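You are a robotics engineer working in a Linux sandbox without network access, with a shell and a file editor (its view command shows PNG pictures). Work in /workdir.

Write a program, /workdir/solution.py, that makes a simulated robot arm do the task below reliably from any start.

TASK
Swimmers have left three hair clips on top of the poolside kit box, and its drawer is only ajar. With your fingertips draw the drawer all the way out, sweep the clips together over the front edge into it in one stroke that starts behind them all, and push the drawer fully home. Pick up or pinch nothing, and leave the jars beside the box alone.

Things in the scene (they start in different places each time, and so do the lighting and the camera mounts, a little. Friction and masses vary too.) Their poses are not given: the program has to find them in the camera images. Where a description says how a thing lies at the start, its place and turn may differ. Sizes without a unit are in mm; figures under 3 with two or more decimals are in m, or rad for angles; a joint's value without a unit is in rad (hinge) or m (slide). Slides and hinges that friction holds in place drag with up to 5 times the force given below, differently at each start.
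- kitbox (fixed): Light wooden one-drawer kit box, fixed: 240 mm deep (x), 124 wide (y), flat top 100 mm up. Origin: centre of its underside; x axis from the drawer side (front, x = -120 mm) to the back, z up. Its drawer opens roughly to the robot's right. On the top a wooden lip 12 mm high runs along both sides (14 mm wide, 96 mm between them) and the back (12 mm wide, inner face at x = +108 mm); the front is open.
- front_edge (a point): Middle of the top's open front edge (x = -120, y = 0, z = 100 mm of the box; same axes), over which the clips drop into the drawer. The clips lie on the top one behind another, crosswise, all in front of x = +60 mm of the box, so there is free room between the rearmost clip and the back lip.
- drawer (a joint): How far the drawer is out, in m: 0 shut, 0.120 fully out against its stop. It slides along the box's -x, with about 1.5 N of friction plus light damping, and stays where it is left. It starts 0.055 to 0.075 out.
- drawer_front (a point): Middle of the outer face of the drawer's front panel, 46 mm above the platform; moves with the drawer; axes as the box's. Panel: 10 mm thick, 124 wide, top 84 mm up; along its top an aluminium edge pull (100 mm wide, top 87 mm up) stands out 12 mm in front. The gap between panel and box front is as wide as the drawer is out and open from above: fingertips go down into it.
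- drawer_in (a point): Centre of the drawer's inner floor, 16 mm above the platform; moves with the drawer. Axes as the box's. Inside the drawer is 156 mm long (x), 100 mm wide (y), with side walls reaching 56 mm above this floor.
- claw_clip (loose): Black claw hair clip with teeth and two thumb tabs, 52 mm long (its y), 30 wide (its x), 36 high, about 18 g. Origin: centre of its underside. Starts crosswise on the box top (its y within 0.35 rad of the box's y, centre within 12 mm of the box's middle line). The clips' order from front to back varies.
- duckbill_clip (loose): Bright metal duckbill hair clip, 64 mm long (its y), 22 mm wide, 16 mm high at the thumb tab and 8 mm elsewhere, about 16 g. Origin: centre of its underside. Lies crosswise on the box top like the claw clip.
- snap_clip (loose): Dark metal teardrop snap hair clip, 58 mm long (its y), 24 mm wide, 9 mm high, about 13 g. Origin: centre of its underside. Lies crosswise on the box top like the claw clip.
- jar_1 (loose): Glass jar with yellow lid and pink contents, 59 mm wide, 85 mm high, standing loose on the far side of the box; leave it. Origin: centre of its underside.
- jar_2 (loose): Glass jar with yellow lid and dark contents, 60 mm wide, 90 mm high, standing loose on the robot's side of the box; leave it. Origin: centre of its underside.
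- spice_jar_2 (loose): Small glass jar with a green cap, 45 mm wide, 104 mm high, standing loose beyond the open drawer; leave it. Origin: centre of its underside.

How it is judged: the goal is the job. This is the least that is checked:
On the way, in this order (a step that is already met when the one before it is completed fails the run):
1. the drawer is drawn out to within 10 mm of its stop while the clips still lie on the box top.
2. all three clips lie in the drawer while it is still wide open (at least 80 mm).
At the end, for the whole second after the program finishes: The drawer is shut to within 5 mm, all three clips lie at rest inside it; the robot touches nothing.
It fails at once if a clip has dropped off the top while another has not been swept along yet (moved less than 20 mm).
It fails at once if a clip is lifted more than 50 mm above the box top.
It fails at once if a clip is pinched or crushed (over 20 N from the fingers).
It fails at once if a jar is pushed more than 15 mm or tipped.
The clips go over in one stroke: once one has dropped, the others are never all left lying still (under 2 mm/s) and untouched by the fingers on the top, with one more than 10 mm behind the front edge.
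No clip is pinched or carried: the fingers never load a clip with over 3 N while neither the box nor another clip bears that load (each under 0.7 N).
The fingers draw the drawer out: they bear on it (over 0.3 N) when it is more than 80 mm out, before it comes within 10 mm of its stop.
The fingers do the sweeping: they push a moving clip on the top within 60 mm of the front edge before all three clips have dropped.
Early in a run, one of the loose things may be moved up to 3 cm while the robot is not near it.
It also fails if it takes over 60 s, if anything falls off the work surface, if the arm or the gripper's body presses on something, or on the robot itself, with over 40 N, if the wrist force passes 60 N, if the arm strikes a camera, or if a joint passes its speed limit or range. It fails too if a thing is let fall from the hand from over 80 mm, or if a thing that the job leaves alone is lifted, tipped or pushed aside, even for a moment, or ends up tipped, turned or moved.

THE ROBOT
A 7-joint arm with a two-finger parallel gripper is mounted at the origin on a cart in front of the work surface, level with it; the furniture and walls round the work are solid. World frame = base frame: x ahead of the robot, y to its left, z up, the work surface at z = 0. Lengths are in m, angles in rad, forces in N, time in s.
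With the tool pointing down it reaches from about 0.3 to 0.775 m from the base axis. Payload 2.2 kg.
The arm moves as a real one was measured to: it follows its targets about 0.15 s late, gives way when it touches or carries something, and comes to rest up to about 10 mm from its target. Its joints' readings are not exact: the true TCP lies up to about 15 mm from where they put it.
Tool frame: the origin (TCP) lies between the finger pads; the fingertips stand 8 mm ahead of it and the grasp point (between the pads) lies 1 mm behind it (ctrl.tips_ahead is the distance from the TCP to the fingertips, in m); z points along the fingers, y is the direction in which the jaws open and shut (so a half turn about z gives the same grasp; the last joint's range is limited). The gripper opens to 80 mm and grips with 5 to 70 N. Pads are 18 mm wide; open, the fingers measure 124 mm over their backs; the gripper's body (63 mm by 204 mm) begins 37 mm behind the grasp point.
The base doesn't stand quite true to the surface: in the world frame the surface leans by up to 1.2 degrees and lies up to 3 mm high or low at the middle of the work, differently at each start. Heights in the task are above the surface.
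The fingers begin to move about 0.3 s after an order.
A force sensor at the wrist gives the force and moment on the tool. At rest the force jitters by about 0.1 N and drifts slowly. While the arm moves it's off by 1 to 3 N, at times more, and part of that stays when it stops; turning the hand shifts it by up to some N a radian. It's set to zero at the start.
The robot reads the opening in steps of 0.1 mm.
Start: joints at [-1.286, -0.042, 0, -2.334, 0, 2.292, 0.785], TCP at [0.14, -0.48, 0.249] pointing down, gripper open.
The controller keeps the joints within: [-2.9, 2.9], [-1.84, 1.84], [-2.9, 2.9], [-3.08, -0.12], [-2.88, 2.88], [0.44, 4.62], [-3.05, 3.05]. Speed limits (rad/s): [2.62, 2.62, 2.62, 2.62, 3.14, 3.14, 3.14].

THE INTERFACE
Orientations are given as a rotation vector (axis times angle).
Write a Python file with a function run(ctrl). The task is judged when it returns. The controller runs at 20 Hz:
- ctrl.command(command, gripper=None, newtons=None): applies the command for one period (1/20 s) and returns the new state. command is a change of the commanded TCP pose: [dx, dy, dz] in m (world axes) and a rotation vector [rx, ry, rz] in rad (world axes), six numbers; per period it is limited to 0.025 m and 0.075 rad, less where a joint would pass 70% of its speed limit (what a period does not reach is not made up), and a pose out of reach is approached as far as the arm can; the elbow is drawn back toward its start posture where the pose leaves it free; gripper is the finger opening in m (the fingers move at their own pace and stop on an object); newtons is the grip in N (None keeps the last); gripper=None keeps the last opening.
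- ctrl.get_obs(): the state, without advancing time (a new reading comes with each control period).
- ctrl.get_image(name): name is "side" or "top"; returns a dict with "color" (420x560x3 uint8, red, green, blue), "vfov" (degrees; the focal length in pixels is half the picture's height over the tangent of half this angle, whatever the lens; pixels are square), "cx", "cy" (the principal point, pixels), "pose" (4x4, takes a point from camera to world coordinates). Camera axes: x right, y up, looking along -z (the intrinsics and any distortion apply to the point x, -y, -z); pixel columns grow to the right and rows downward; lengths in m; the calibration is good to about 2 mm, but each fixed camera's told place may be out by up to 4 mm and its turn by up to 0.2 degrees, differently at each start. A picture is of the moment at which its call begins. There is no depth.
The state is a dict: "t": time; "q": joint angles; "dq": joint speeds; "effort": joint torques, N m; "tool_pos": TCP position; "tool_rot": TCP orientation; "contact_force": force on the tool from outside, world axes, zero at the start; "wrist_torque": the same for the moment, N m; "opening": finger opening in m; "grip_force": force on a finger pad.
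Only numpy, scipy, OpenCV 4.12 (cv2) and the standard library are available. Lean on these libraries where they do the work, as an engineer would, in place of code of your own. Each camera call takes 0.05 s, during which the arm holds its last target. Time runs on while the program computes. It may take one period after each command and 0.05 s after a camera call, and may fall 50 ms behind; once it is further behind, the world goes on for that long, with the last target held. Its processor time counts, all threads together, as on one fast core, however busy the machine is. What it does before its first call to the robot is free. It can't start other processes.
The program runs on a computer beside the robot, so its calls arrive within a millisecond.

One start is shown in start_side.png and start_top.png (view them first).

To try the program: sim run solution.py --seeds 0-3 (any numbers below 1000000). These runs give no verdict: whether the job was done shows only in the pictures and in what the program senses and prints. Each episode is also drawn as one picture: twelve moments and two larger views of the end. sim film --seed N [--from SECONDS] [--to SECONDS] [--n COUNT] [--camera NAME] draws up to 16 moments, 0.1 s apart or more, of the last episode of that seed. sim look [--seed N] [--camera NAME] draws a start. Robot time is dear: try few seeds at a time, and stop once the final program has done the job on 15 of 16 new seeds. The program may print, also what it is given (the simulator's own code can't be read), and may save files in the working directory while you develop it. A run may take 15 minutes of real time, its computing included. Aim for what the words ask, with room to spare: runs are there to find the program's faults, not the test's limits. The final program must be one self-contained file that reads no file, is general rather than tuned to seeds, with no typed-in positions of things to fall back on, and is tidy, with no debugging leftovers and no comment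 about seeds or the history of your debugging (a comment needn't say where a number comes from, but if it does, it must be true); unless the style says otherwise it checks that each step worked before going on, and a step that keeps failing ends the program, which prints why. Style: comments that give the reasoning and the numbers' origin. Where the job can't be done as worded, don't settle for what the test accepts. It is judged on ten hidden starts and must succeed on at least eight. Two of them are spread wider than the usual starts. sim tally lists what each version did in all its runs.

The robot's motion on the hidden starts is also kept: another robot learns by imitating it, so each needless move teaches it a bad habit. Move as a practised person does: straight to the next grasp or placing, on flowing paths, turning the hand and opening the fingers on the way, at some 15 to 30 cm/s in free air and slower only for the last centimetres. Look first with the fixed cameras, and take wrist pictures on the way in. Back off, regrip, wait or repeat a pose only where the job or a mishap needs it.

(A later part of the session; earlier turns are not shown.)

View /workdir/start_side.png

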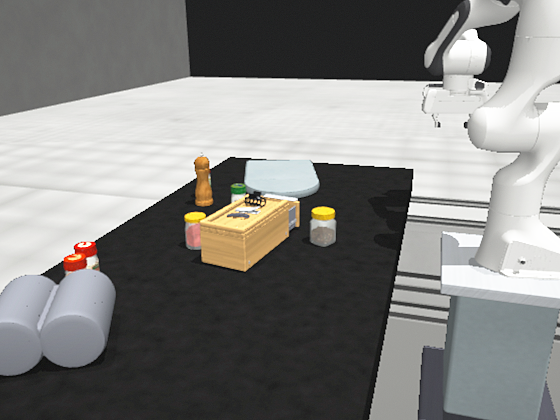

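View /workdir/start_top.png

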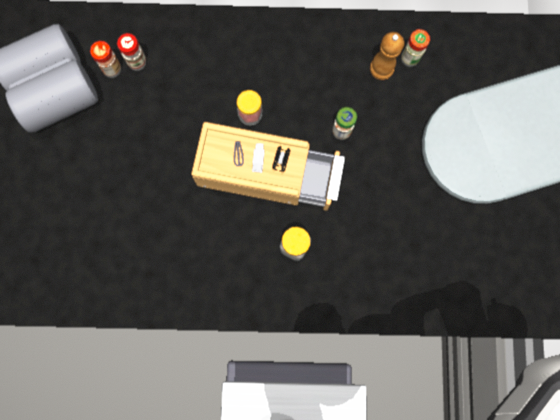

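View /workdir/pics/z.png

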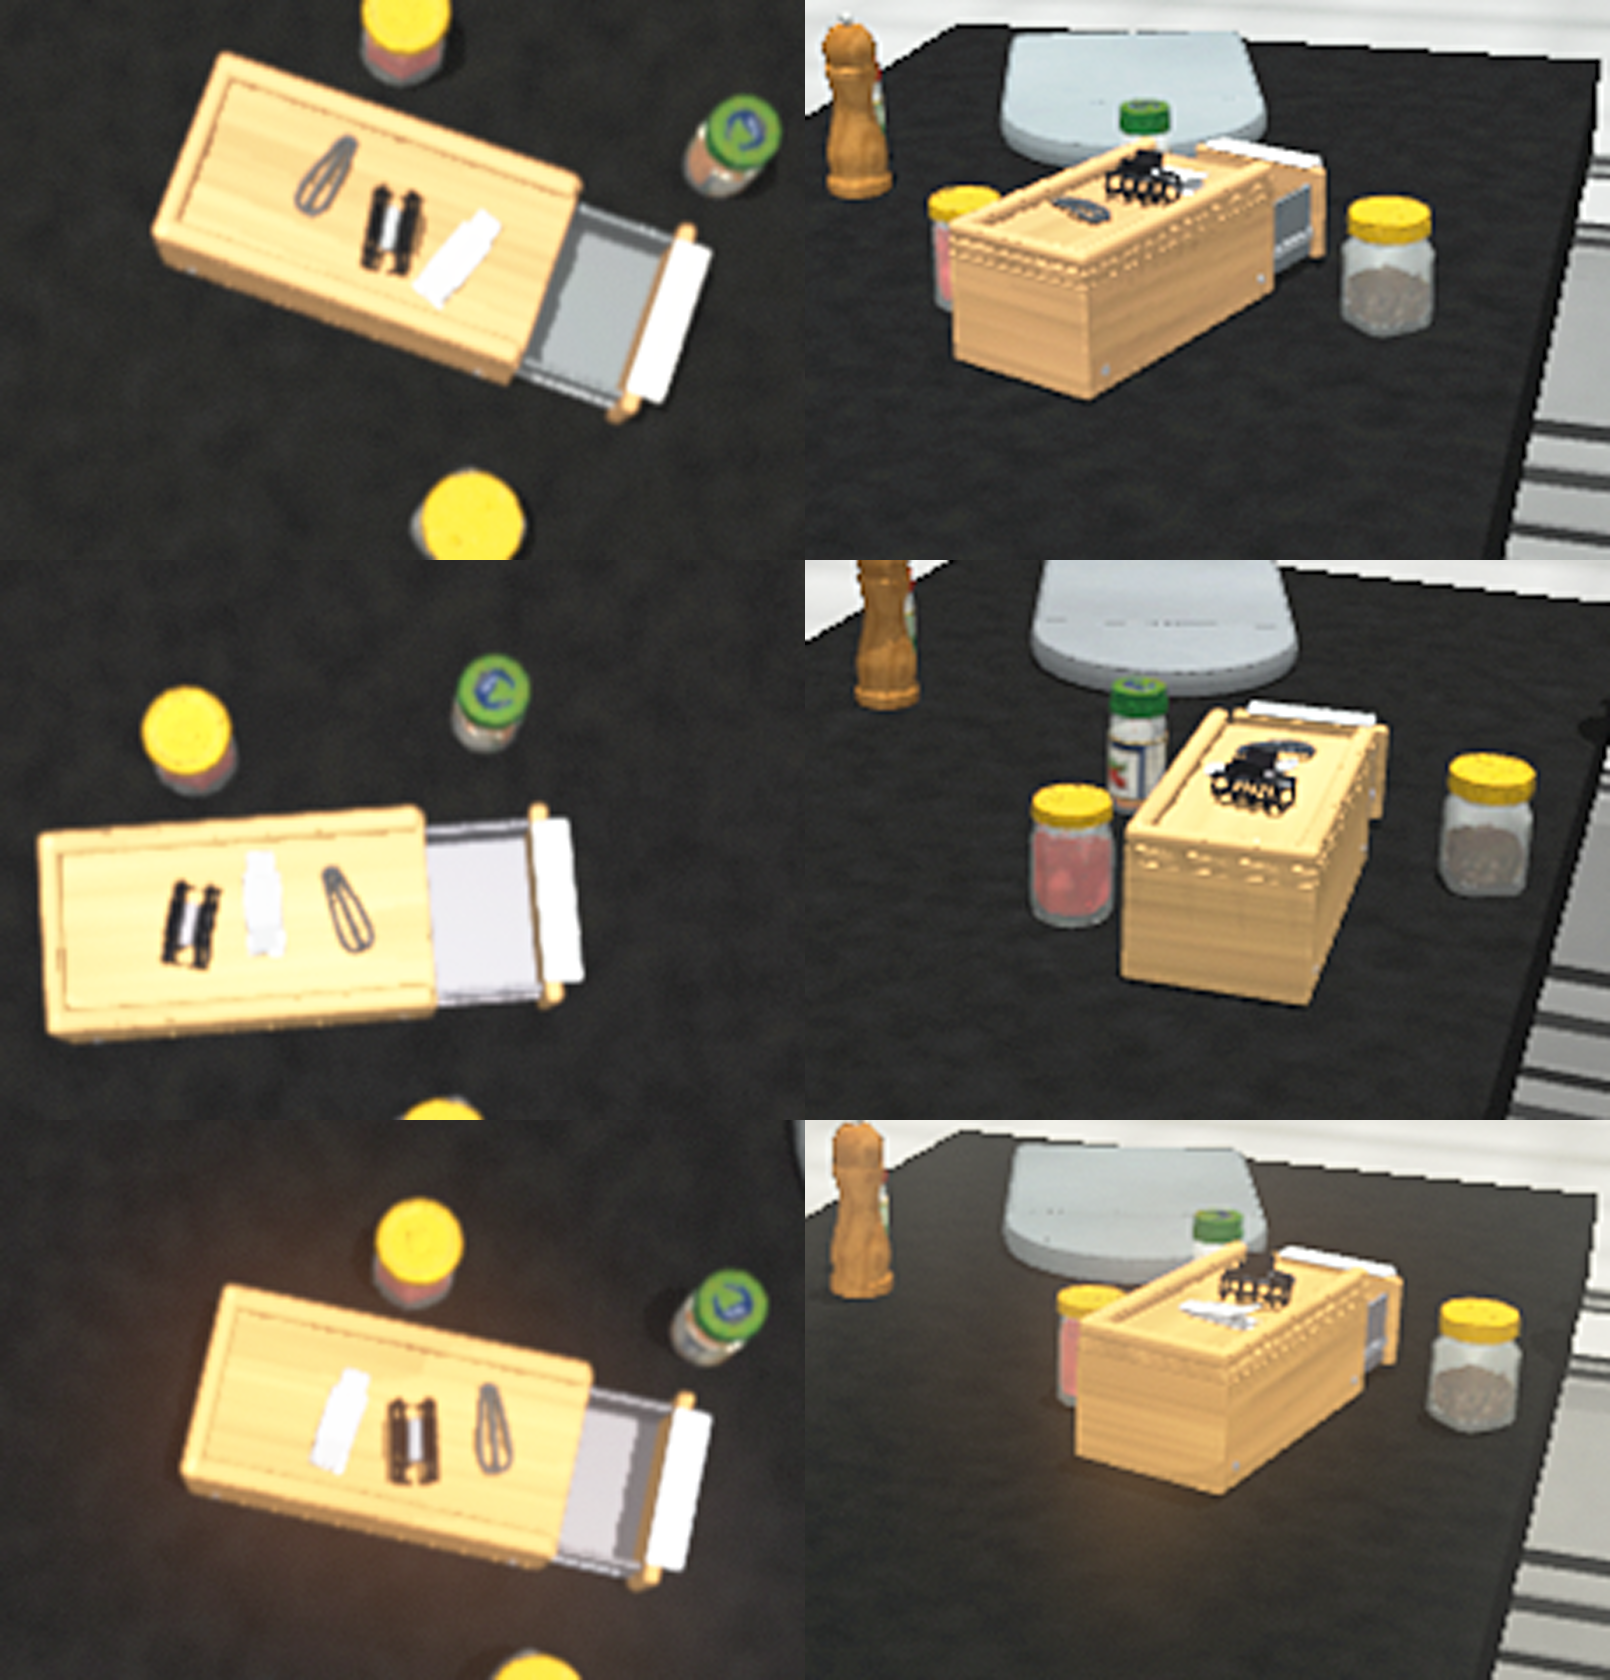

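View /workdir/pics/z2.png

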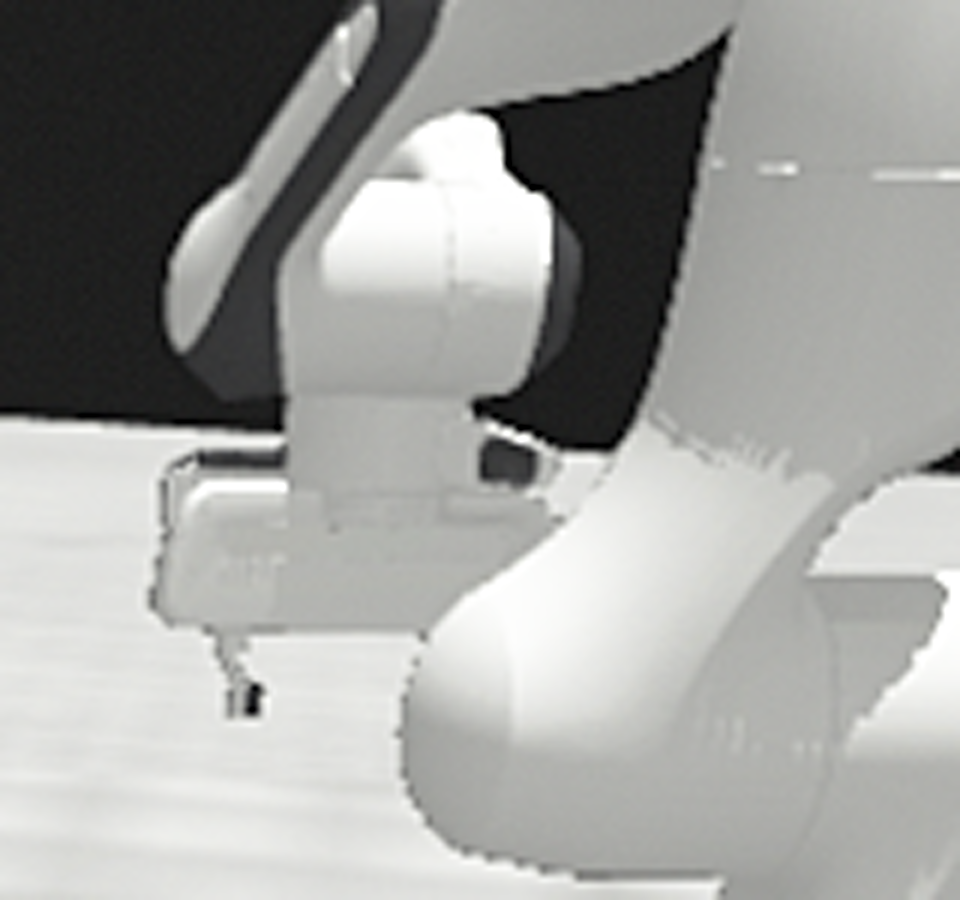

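```bash
cd /workdir; cat > vis.py <<'E'
import numpy as np, cv2
from scipy.optimize import least_squares
from scipy.spatial.transform import Rotation as Rot

class Camera:
    def __init__(self, shot):
        self.f = shot["color"].shape[0] / 2 / np.tan(np.radians(shot["vfov"]) / 2)
        self.centre = np.array([shot["cx"], shot["cy"]], float)
        self.R = shot["pose"][:3, :3] * [1, -1, -1]
        self.pos = shot["pose"][:3, 3]
    def project(self, pts):
        c = (np.asarray(pts) - self.pos) @ self.R
        return self.centre + self.f * c[..., :2] / c[..., 2:]
    def on_plane(self, px, z):
        px = np.asarray(px, float)
        ray = np.concatenate([(px - self.centre) / self.f, np.ones_like(px[..., :1])], -1) @ self.R.T
        return self.pos + ray * (z - self.pos[2]) / ray[..., 2:]

class Box:
    def __init__(self, x, y, yaw):
        self.origin = np.array([x, y, 0.0]); self.yaw = yaw
        self.R = Rot.from_euler("z", yaw).as_matrix()
    def to_world(self, p): return np.asarray(p) @ self.R.T + self.origin
    def to_box(self, p): return (np.asarray(p) - self.origin) @ self.R

def wood_mask(rgb):
    h, s, v = cv2.split(cv2.cvtColor(rgb, cv2.COLOR_RGB2HSV))
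    return ((h >= 10) & (h <= 30) & (s > 50) & (s < 170) & (v > 110)).astype(np.uint8)
E
cat > v.py <<'E'
from vis import *
import pickle
D=[pickle.load(open(f'data/s{i}.pkl','rb')) for i in range(12)]
for n in('top','side'):
    o=[]
    for d in D:
        im=d[n]['color']; m=wood_mask(im); v=im[...,::-1].copy(); v[m>0]=(255,0,255)
        o.append(cv2.resize(v[110:320,160:430],None,fx=2,fy=2,interpolation=cv2.INTER_NEAREST))
    cv2.imwrite(f'pics/all_{n}.png',np.vstack([np.hstack(o[r*3:r*3+3]) for r in range(4)]))
for d in D:
    im=d['top']['color']; m=wood_mask(im)>0; print(np.percentile(cv2.cvtColor(im,cv2.COLOR_RGB2HSV)[m],[10,50,90],axis=0).T.ravel())
E
python3 v.py
```

View /workdir/pics/all_top.png

View /workdir/pics/all_side.png

```text
[ 15.  22.  26.  78.  96. 158. 150. 253. 255.]
[ 17.  24.  26.  99. 113. 138. 134. 253. 255.]
[ 16.  24.  26.  90. 104. 134. 144. 254. 255.]
[ 15.  26.  28.  61.  78. 158. 144. 255. 255.]
[ 16.   25.   28.   76.   90.  130.  154.3 254.  255. ]
[ 17.  29.  29.  56.  72. 133. 136. 255. 255.]
[ 15.  22.  25.  83.  98. 124. 135. 251. 252.]
[ 16.  27.  29.  72.  85. 136. 143. 255. 255.]
[ 16.  28.  30.  62.  79. 132. 145. 254. 255.]
[ 15.  23.  26.  88. 105. 135. 144. 254. 254.]
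[ 15.  23.  26.  88. 104. 144. 145. 253. 255.]
[ 15.  22.  27.  79. 101. 134. 143. 253. 255.]
```

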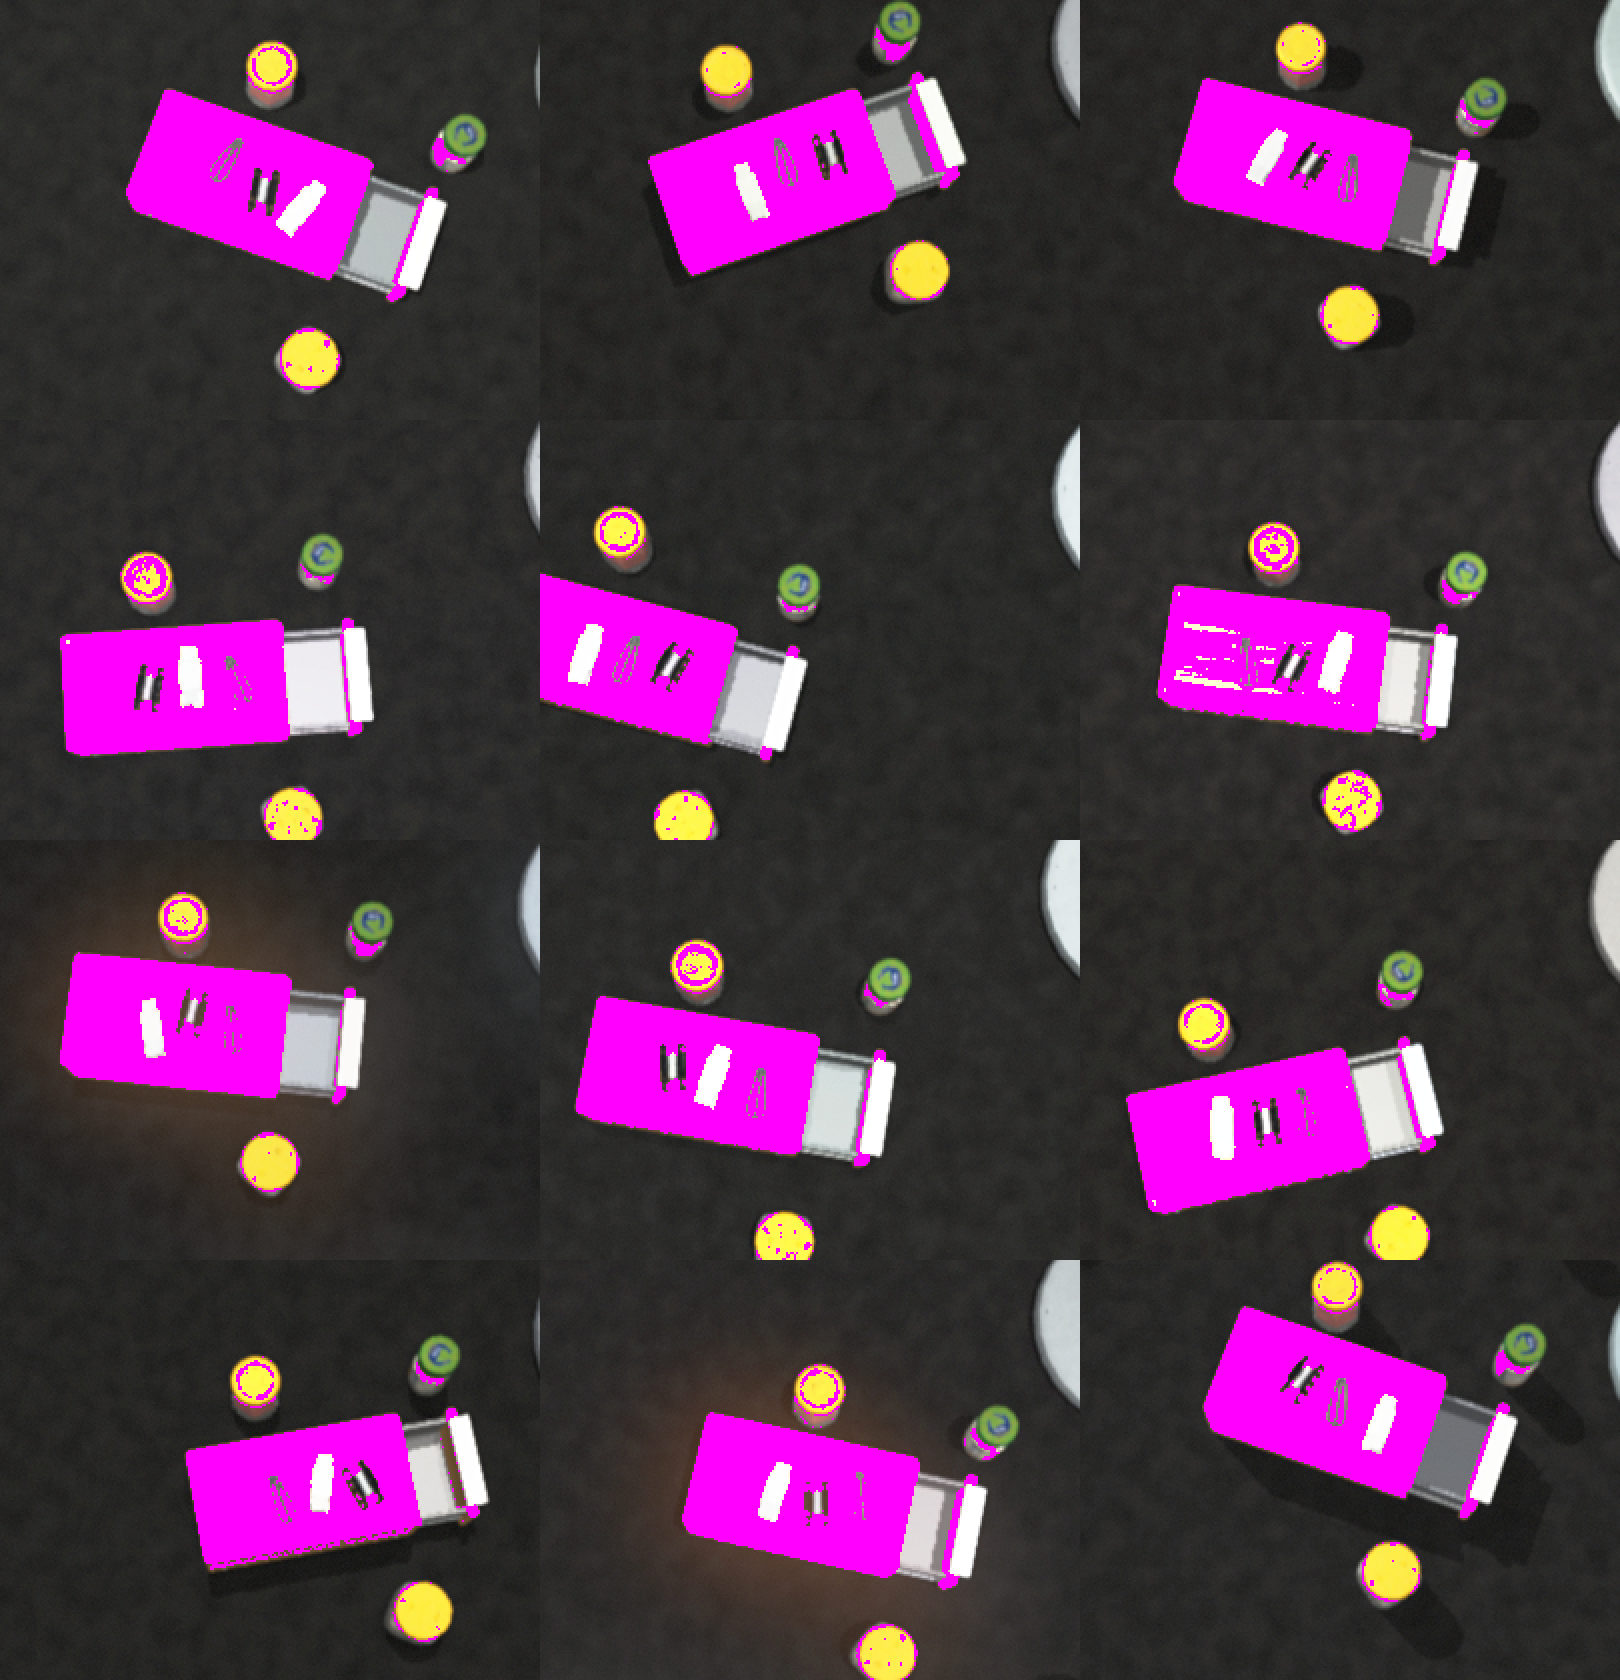

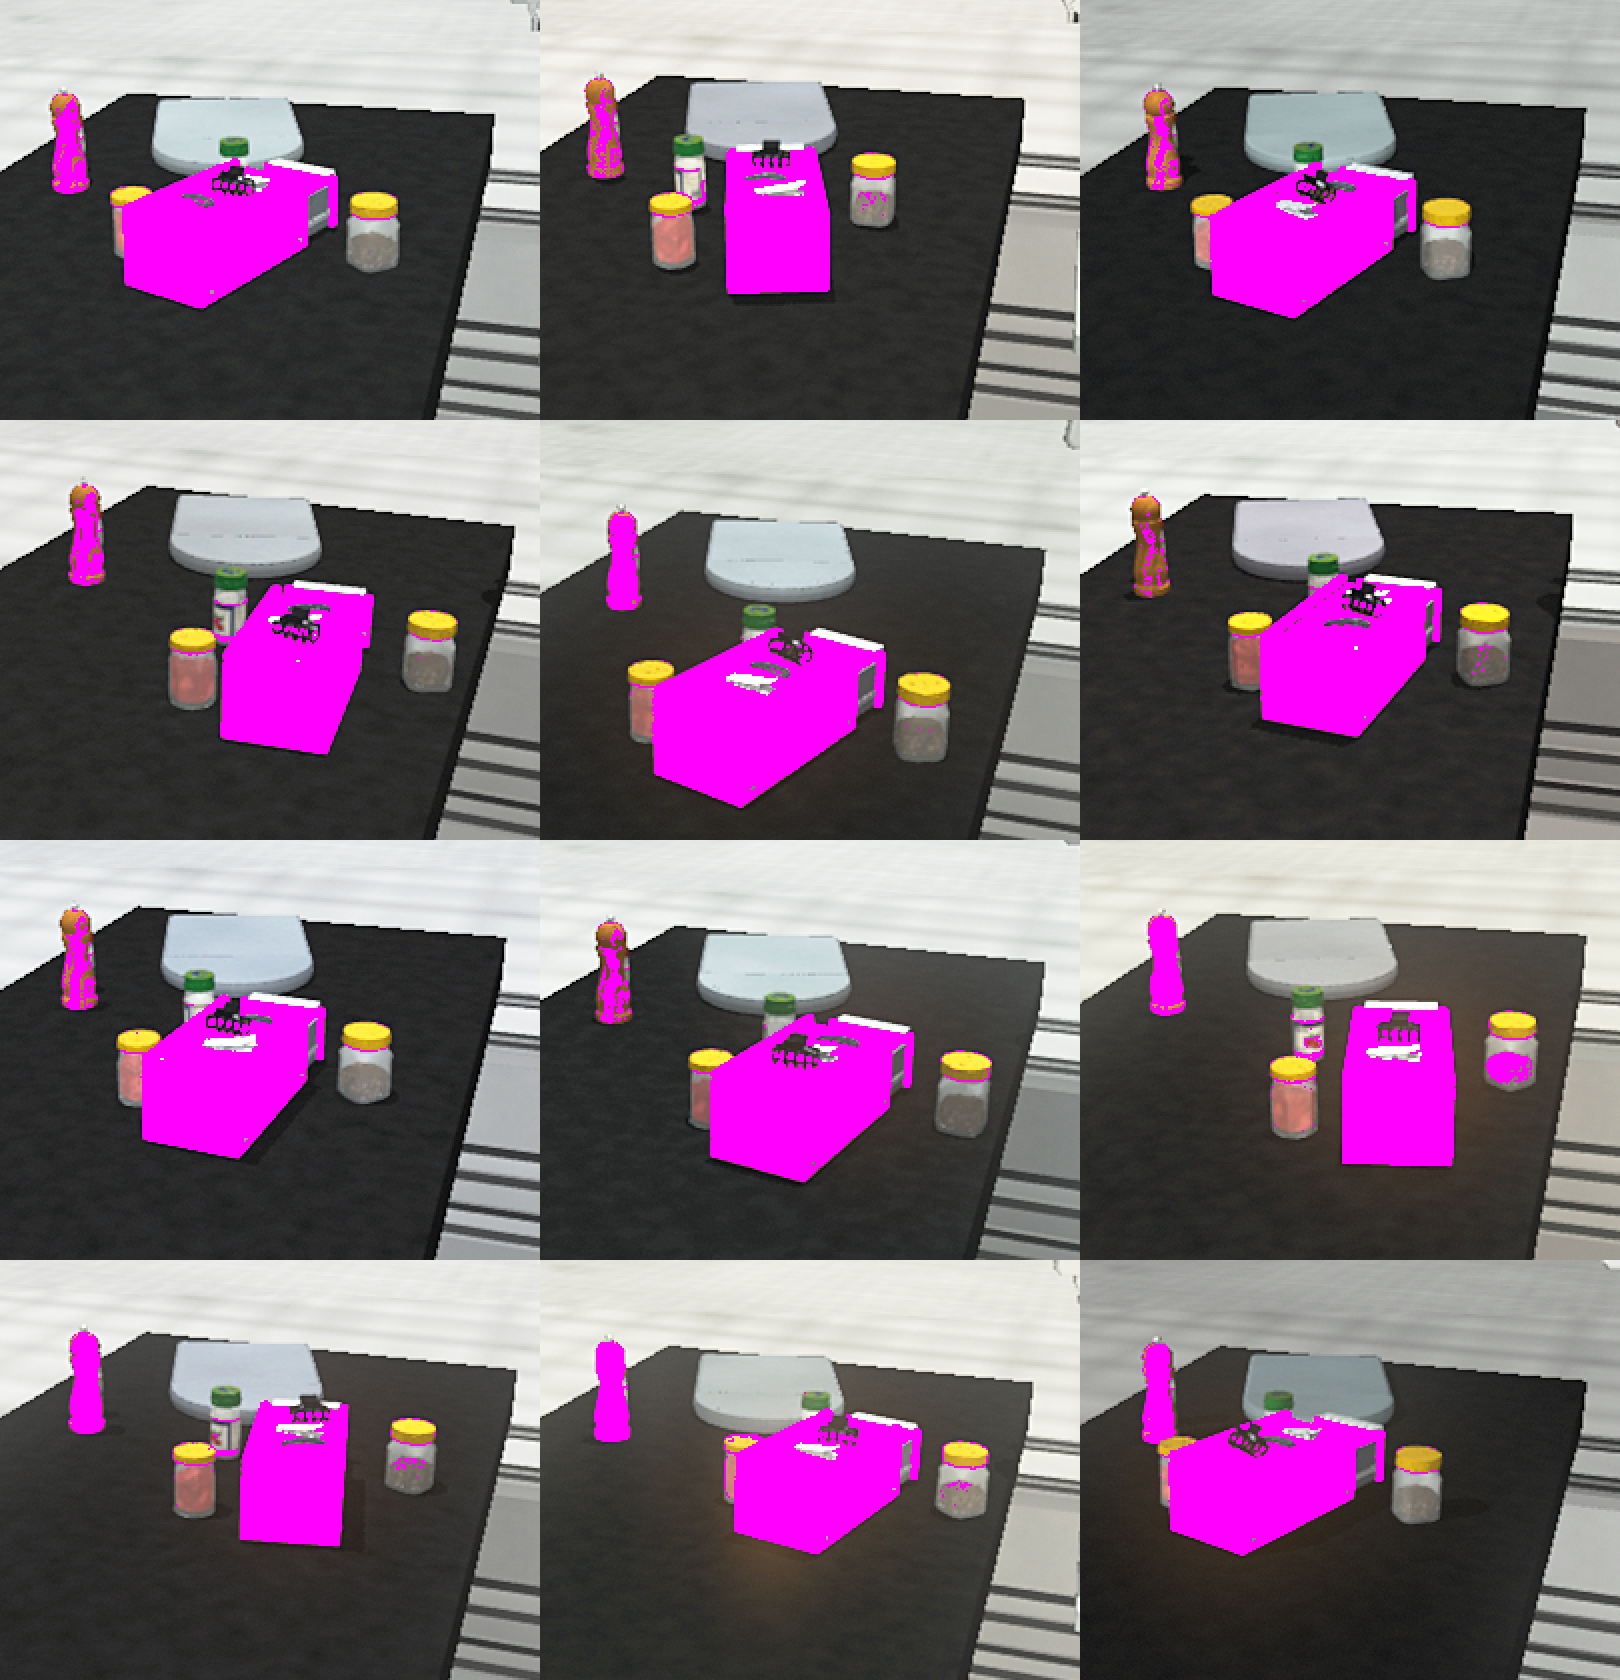

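```bash
cd /workdir; python3 - <<'E'
s=open('vis.py').read()
s=s[:s.index('def wood_mask')]+'''
BOX_CORNERS = np.array([[x, y, z] for x in (-0.12, 0.12) for y in (-0.062, 0.062) for z in (0, 0.112)])

def wood_mask(rgb):
    h, s, v = cv2.split(cv2.cvtColor(rgb, cv2.COLOR_RGB2HSV))
    return (h >= 10) & (h <= 34) & (s > 32) & (s < 165) & (v > 95)

def wood_outline(rgb):
    mask = cv2.morphologyEx(wood_mask(rgb).astype(np.uint8), cv2.MORPH_OPEN, np.ones((3, 3)))
    contours, _ = cv2.findContours(mask, cv2.RETR_EXTERNAL, cv2.CHAIN_APPROX_NONE)
    return max(contours, key=cv2.contourArea)[:, 0].astype(float)

def outside_hull(corners_px, px):
    hull = corners_px[cv2.convexHull(corners_px.astype(np.float32), returnPoints=False)[:, 0]]
    edge = np.roll(hull, -1, 0) - hull
    normal = edge[:, ::-1] * [1, -1] / np.linalg.norm(edge, axis=1, keepdims=True)
    return (px @ normal.T - (hull * normal).sum(1)).max(1)

def find_box(cam, rgb):
    outline = wood_outline(rgb)
    flat = cam.on_plane(outline, 0.1)[:, :2]
    (x, y), (a, b), angle = cv2.minAreaRect(flat.astype(np.float32))
    yaw = np.radians(angle + (0 if a > b else 90)) % np.pi
    fit = least_squares(lambda p: outside_hull(cam.project(Box(*p[:3]).to_world(BOX_CORNERS)), outline) - p[3],
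        [x, y, yaw, 0], loss="cauchy", f_scale=0.7, x_scale=[.002,.002,.02,1])
    return Box(*fit.x[:3]), fit

def align(cam, rgb, box):
    outline = wood_outline(rgb)
    c = cam.project(box.to_world(BOX_CORNERS))
    outline = outline[np.abs(outside_hull(c, outline)) < 6]
    fit = least_squares(lambda p: outside_hull(c + p, outline) + 0.3, [0, 0], loss="cauchy", f_scale=0.7)
    cam.centre += fit.x
    return fit

def plan_view(cam, rgb, box, xs, ys, z):
    X, Y = np.meshgrid(xs, ys)
    px = cam.project(box.to_world(np.dstack([X, Y, np.full_like(X, z)]))).astype(np.float32)
    return cv2.remap(rgb, px, None, cv2.INTER_LINEAR)

def drawer_out(cam, rgb, box):
    outs = np.arange(-0.02, 0.15, 0.001)
    p = np.median(plan_view(cam, rgb, box, -0.142 - outs, np.linspace(-.04, .04, 21), 0.087).min(2), axis=0)
    k = np.r_[np.full(6, -1/6), 0, np.full(6, 1/6)]
    return outs[6:-6][np.argmax(np.convolve(p, k, "valid"))]
'''
open('vis.py','w').write(s)
E
cat > v.py <<'E'
from vis import *
import pickle,time
np.set_printoptions(precision=4,suppress=True)
D=[pickle.load(open(f'data/s{i}.pkl','rb')) for i in range(12)]
o=[]
for d in D:
    t=time.time()
    cam=Camera(d['top']);im=d['top']['color']; box,fit=find_box(cam,im)
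    sc=Camera(d['side']); f2=align(sc,d['side']['color'],box)
    print(fit.x,np.median(abs(fit.fun)).round(2),f2.x,np.median(abs(f2.fun)).round(2),drawer_out(cam,im,box).round(3),round(time.time()-t,3))
    v=plan_view(cam,im,box,np.arange(-.28,.14,.001),np.arange(-.17,.19,.001),.1)[...,::-1].copy()
    cv2.rectangle(v,(160,108),(400,232),(0,0,255),1);o.append(v)
cv2.imwrite('pics/z.png',np.vstack([np.hstack(o[r*4:r*4+4]) for r in range(3)]))
E
python3 v.py
```

View /workdir/pics/z.png

```text
[0.5683 0.0449 1.2283 0.1651] 0.25 [1.5146 0.7135] 0.75 0.07 0.014
[ 0.5399  0.0468  1.8839 -0.1685] 0.24 [ 0.0866 -3.1385] 0.39 0.067 0.009
[ 0.5744  0.0709  1.2816 -0.1214] 0.28 [-0.4789  0.9026] 0.77 0.058 0.009
[ 0.454   0.117   1.6312 -0.4654] 0.25 [-0.0105 -0.7497] 0.83 0.071 0.008
[ 0.5192  0.2157  1.2743 -0.2809] 0.32 [-0.7955 -0.4628] 0.98 0.061 0.01
[ 0.4973  0.0909  1.4167 -0.2049] 0.25 [ 0.5827 -2.0271] 0.93 0.056 0.009
[0.5448 0.1058 1.4842 0.1988] 0.25 [ 1.2003 -1.8072] 0.65 0.066 0.01
[ 0.4878  0.1093  1.3773 -0.1717] 0.29 [ 0.8371 -2.3177] 0.78 0.066 0.013
[ 0.4431  0.1166  1.7711 -0.0187] 0.24 [ 0.7893 -1.249 ] 0.44 0.066 0.01
[ 0.5058 -0.0087  1.7626 -0.2968] 0.26 [0.8282 1.2749] 0.34 0.059 0.008
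[0.495  0.0012 1.3217 0.4973] 0.41 [ 0.1028 -0.5318] 0.68 0.06 0.008
[ 0.6182  0.0415  1.2442 -0.3976] 0.27 [-4.6519 -1.2995] 0.78 0.065 0.011
```

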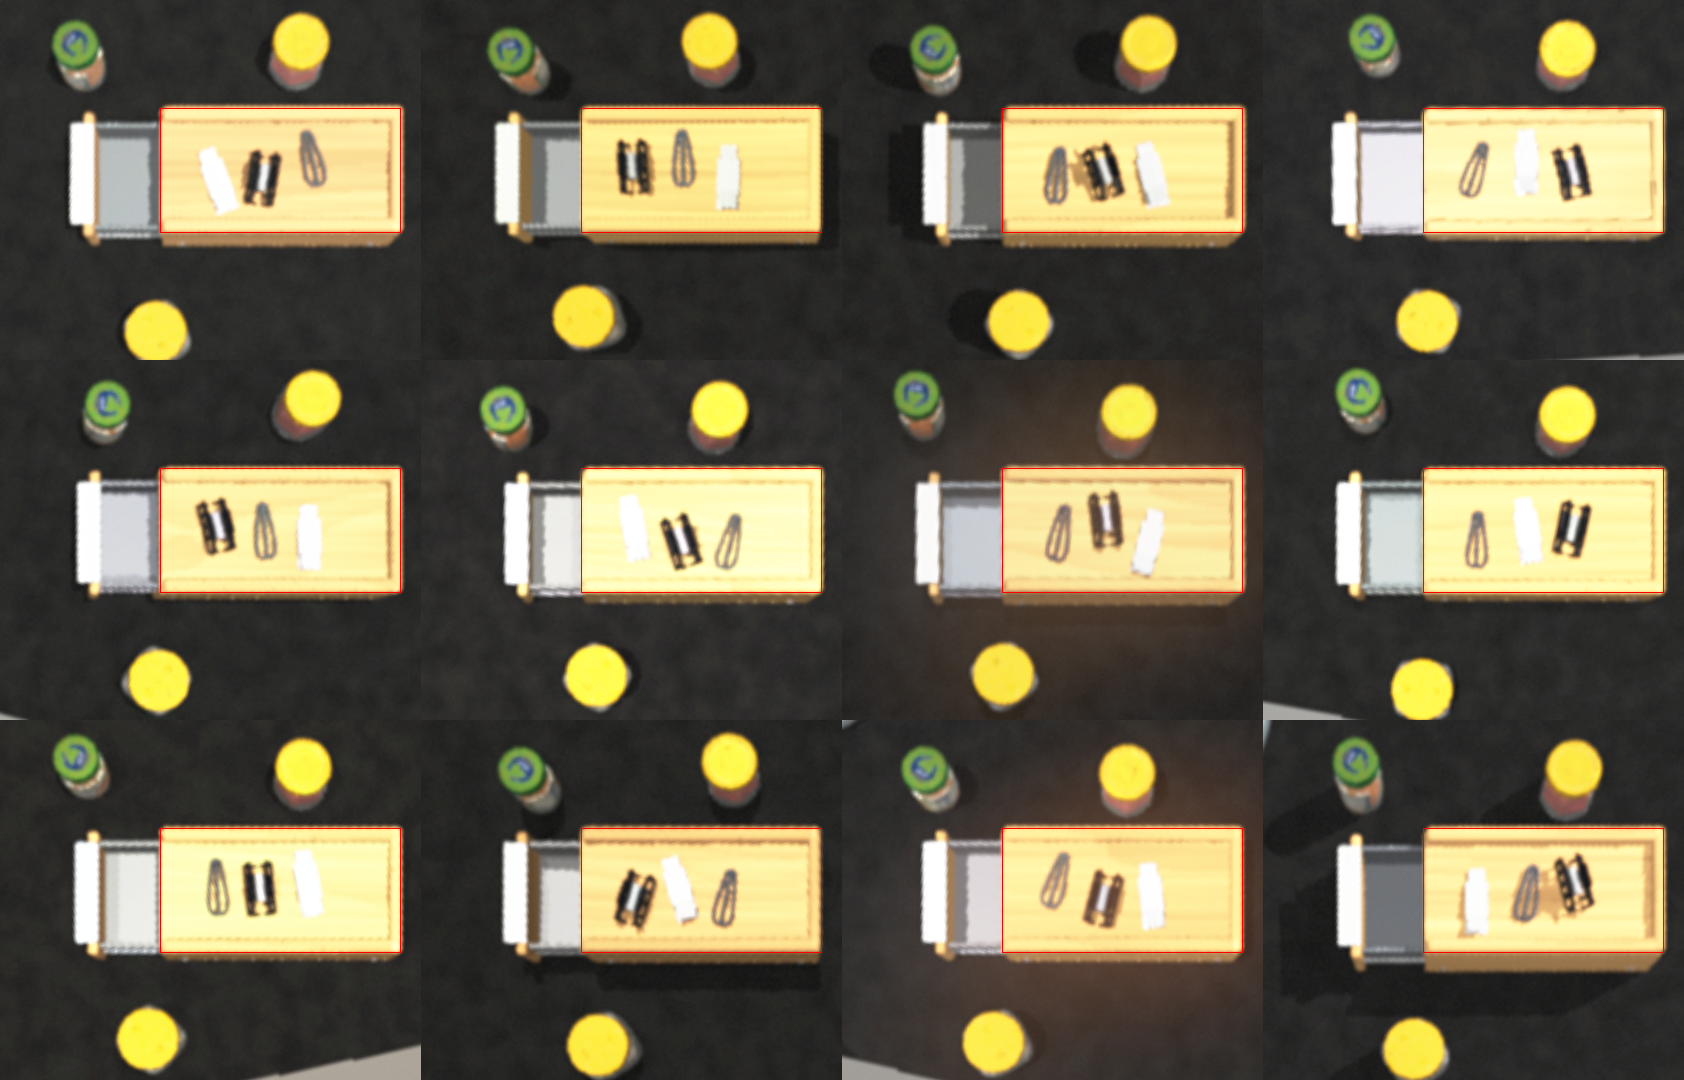

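```bash
cd /workdir; cp vis.py exp1.py; cat >> exp1.py <<'E'

import pickle
def run(ctrl):
    top=ctrl.get_image('top'); side=ctrl.get_image('side')
    cam=Camera(top); box,_=find_box(cam,top['color']); d=drawer_out(cam,top['color'],box)
    o=ctrl.get_obs(); S=dict(p=o['tool_pos'].copy(),R=Rot.from_rotvec(o['tool_rot']),o=o)
    Rg=Rot.from_matrix(box.R*[-1,1,-1]); log=[]; shots=[]
    def step(p,R,tag,g=None):
        S['o']=o=ctrl.command(np.r_[p-S['p'],(R*S['R'].inv()).as_rotvec()],gripper=g); S['p']=p;S['R']=R
        log.append((tag,p.copy(),o))
    def snap(tag):
        for n in('side','top'):
            o=ctrl.get_obs(); shots.append((tag,n,o,ctrl.get_image(n)['color']))
    def go(b,T,tag,g=None,stop=None,hold=0):
        p0=S['p'];R0=S['R'];p1=box.to_world(b)+[0,0,.008];n=int(T*20);rv=(Rg*R0.inv()).as_rotvec()
        for i in range(1,n+1):
            u=i/n; s=u if stop else u*u*(3-2*u)
            step(p0+(p1-p0)*s,Rot.from_rotvec(rv*s)*R0,tag,g)
            if stop and stop(box.R.T@S['o']['contact_force']): break
        for i in range(hold): step(S['p'],S['R'],tag+'_h')
    gx=-.12-d/2-.003
    go([gx-.1,0,.19],2.2,'a',.024,hold=4); snap('a')
    go([gx,0,.15],.8,'b',hold=8); snap('b')
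    go([gx,0,.115],.5,'c',hold=8); snap('c')
    go([gx,0,.07],.7,'d',hold=8); snap('d')
    go([-.26,0,.07],2.2,'pull',stop=lambda f:f[0]>15,hold=8); snap('pull')
    go([-.21,0,.15],.8,'up',hold=4); snap('up')
    go([.084,0,.15],1.5,'over',hold=8); snap('over')
    go([.084,0,.115],.5,'e',hold=8); snap('e')
    f0=S['o']['contact_force'][2]
    go([.084,0,.075],2,'touch',stop=lambda f:f[2]-f0>4,hold=8); snap('touch')
    z=box.to_box(S['p'])[2]-.008
    go([-.135,0,z],2.5,'sweep',hold=8); snap('sweep')
    go([-.29,0,.12],1,'f'); go([-.29,0,.065],.7,'g',hold=4);snap('g')
    go([-.12,0,.065],2.5,'push',stop=lambda f:f[0]<-15,hold=8); snap('push')
    go([-.2,0,.15],1,'end'); snap('end')
    pickle.dump(dict(top=top,side=side,log=log,shots=shots,box=(*box.origin[:2],box.yaw),d=d),open(f'/workdir/data/e1_{box.origin[0]*1000:.0f}.pkl','wb'))
E
sim run exp1.py --seeds 0-1; ls data pics
```

```text
seed 0: ran (24.2 s)
  peaks (forces smoothed over 0.04 s; joint_speed as a share of its limit): {'wrist_N': 21.91, 'joint_speed': 0.34}
seed 1: ran (24.3 s)
  peaks (forces smoothed over 0.04 s; joint_speed as a share of its limit): {'wrist_N': 21.4, 'joint_speed': 0.24}
seed 0 drawn, picture: /workdir/pics/film_14_0.png
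seed 1 drawn, picture: /workdir/pics/film_14_1.png
2 run
data:
e1_540.pkl
e1_568.pkl
s0.pkl
s1.pkl
s10.pkl
s11.pkl
s2.pkl
s3.pkl
s4.pkl
s5.pkl
s6.pkl
s7.pkl
s8.pkl
s9.pkl

pics:
all_side.png
all_top.png
film_14_0.png
film_14_1.png
look_1.png
look_2.png
z.png
z2.png
```

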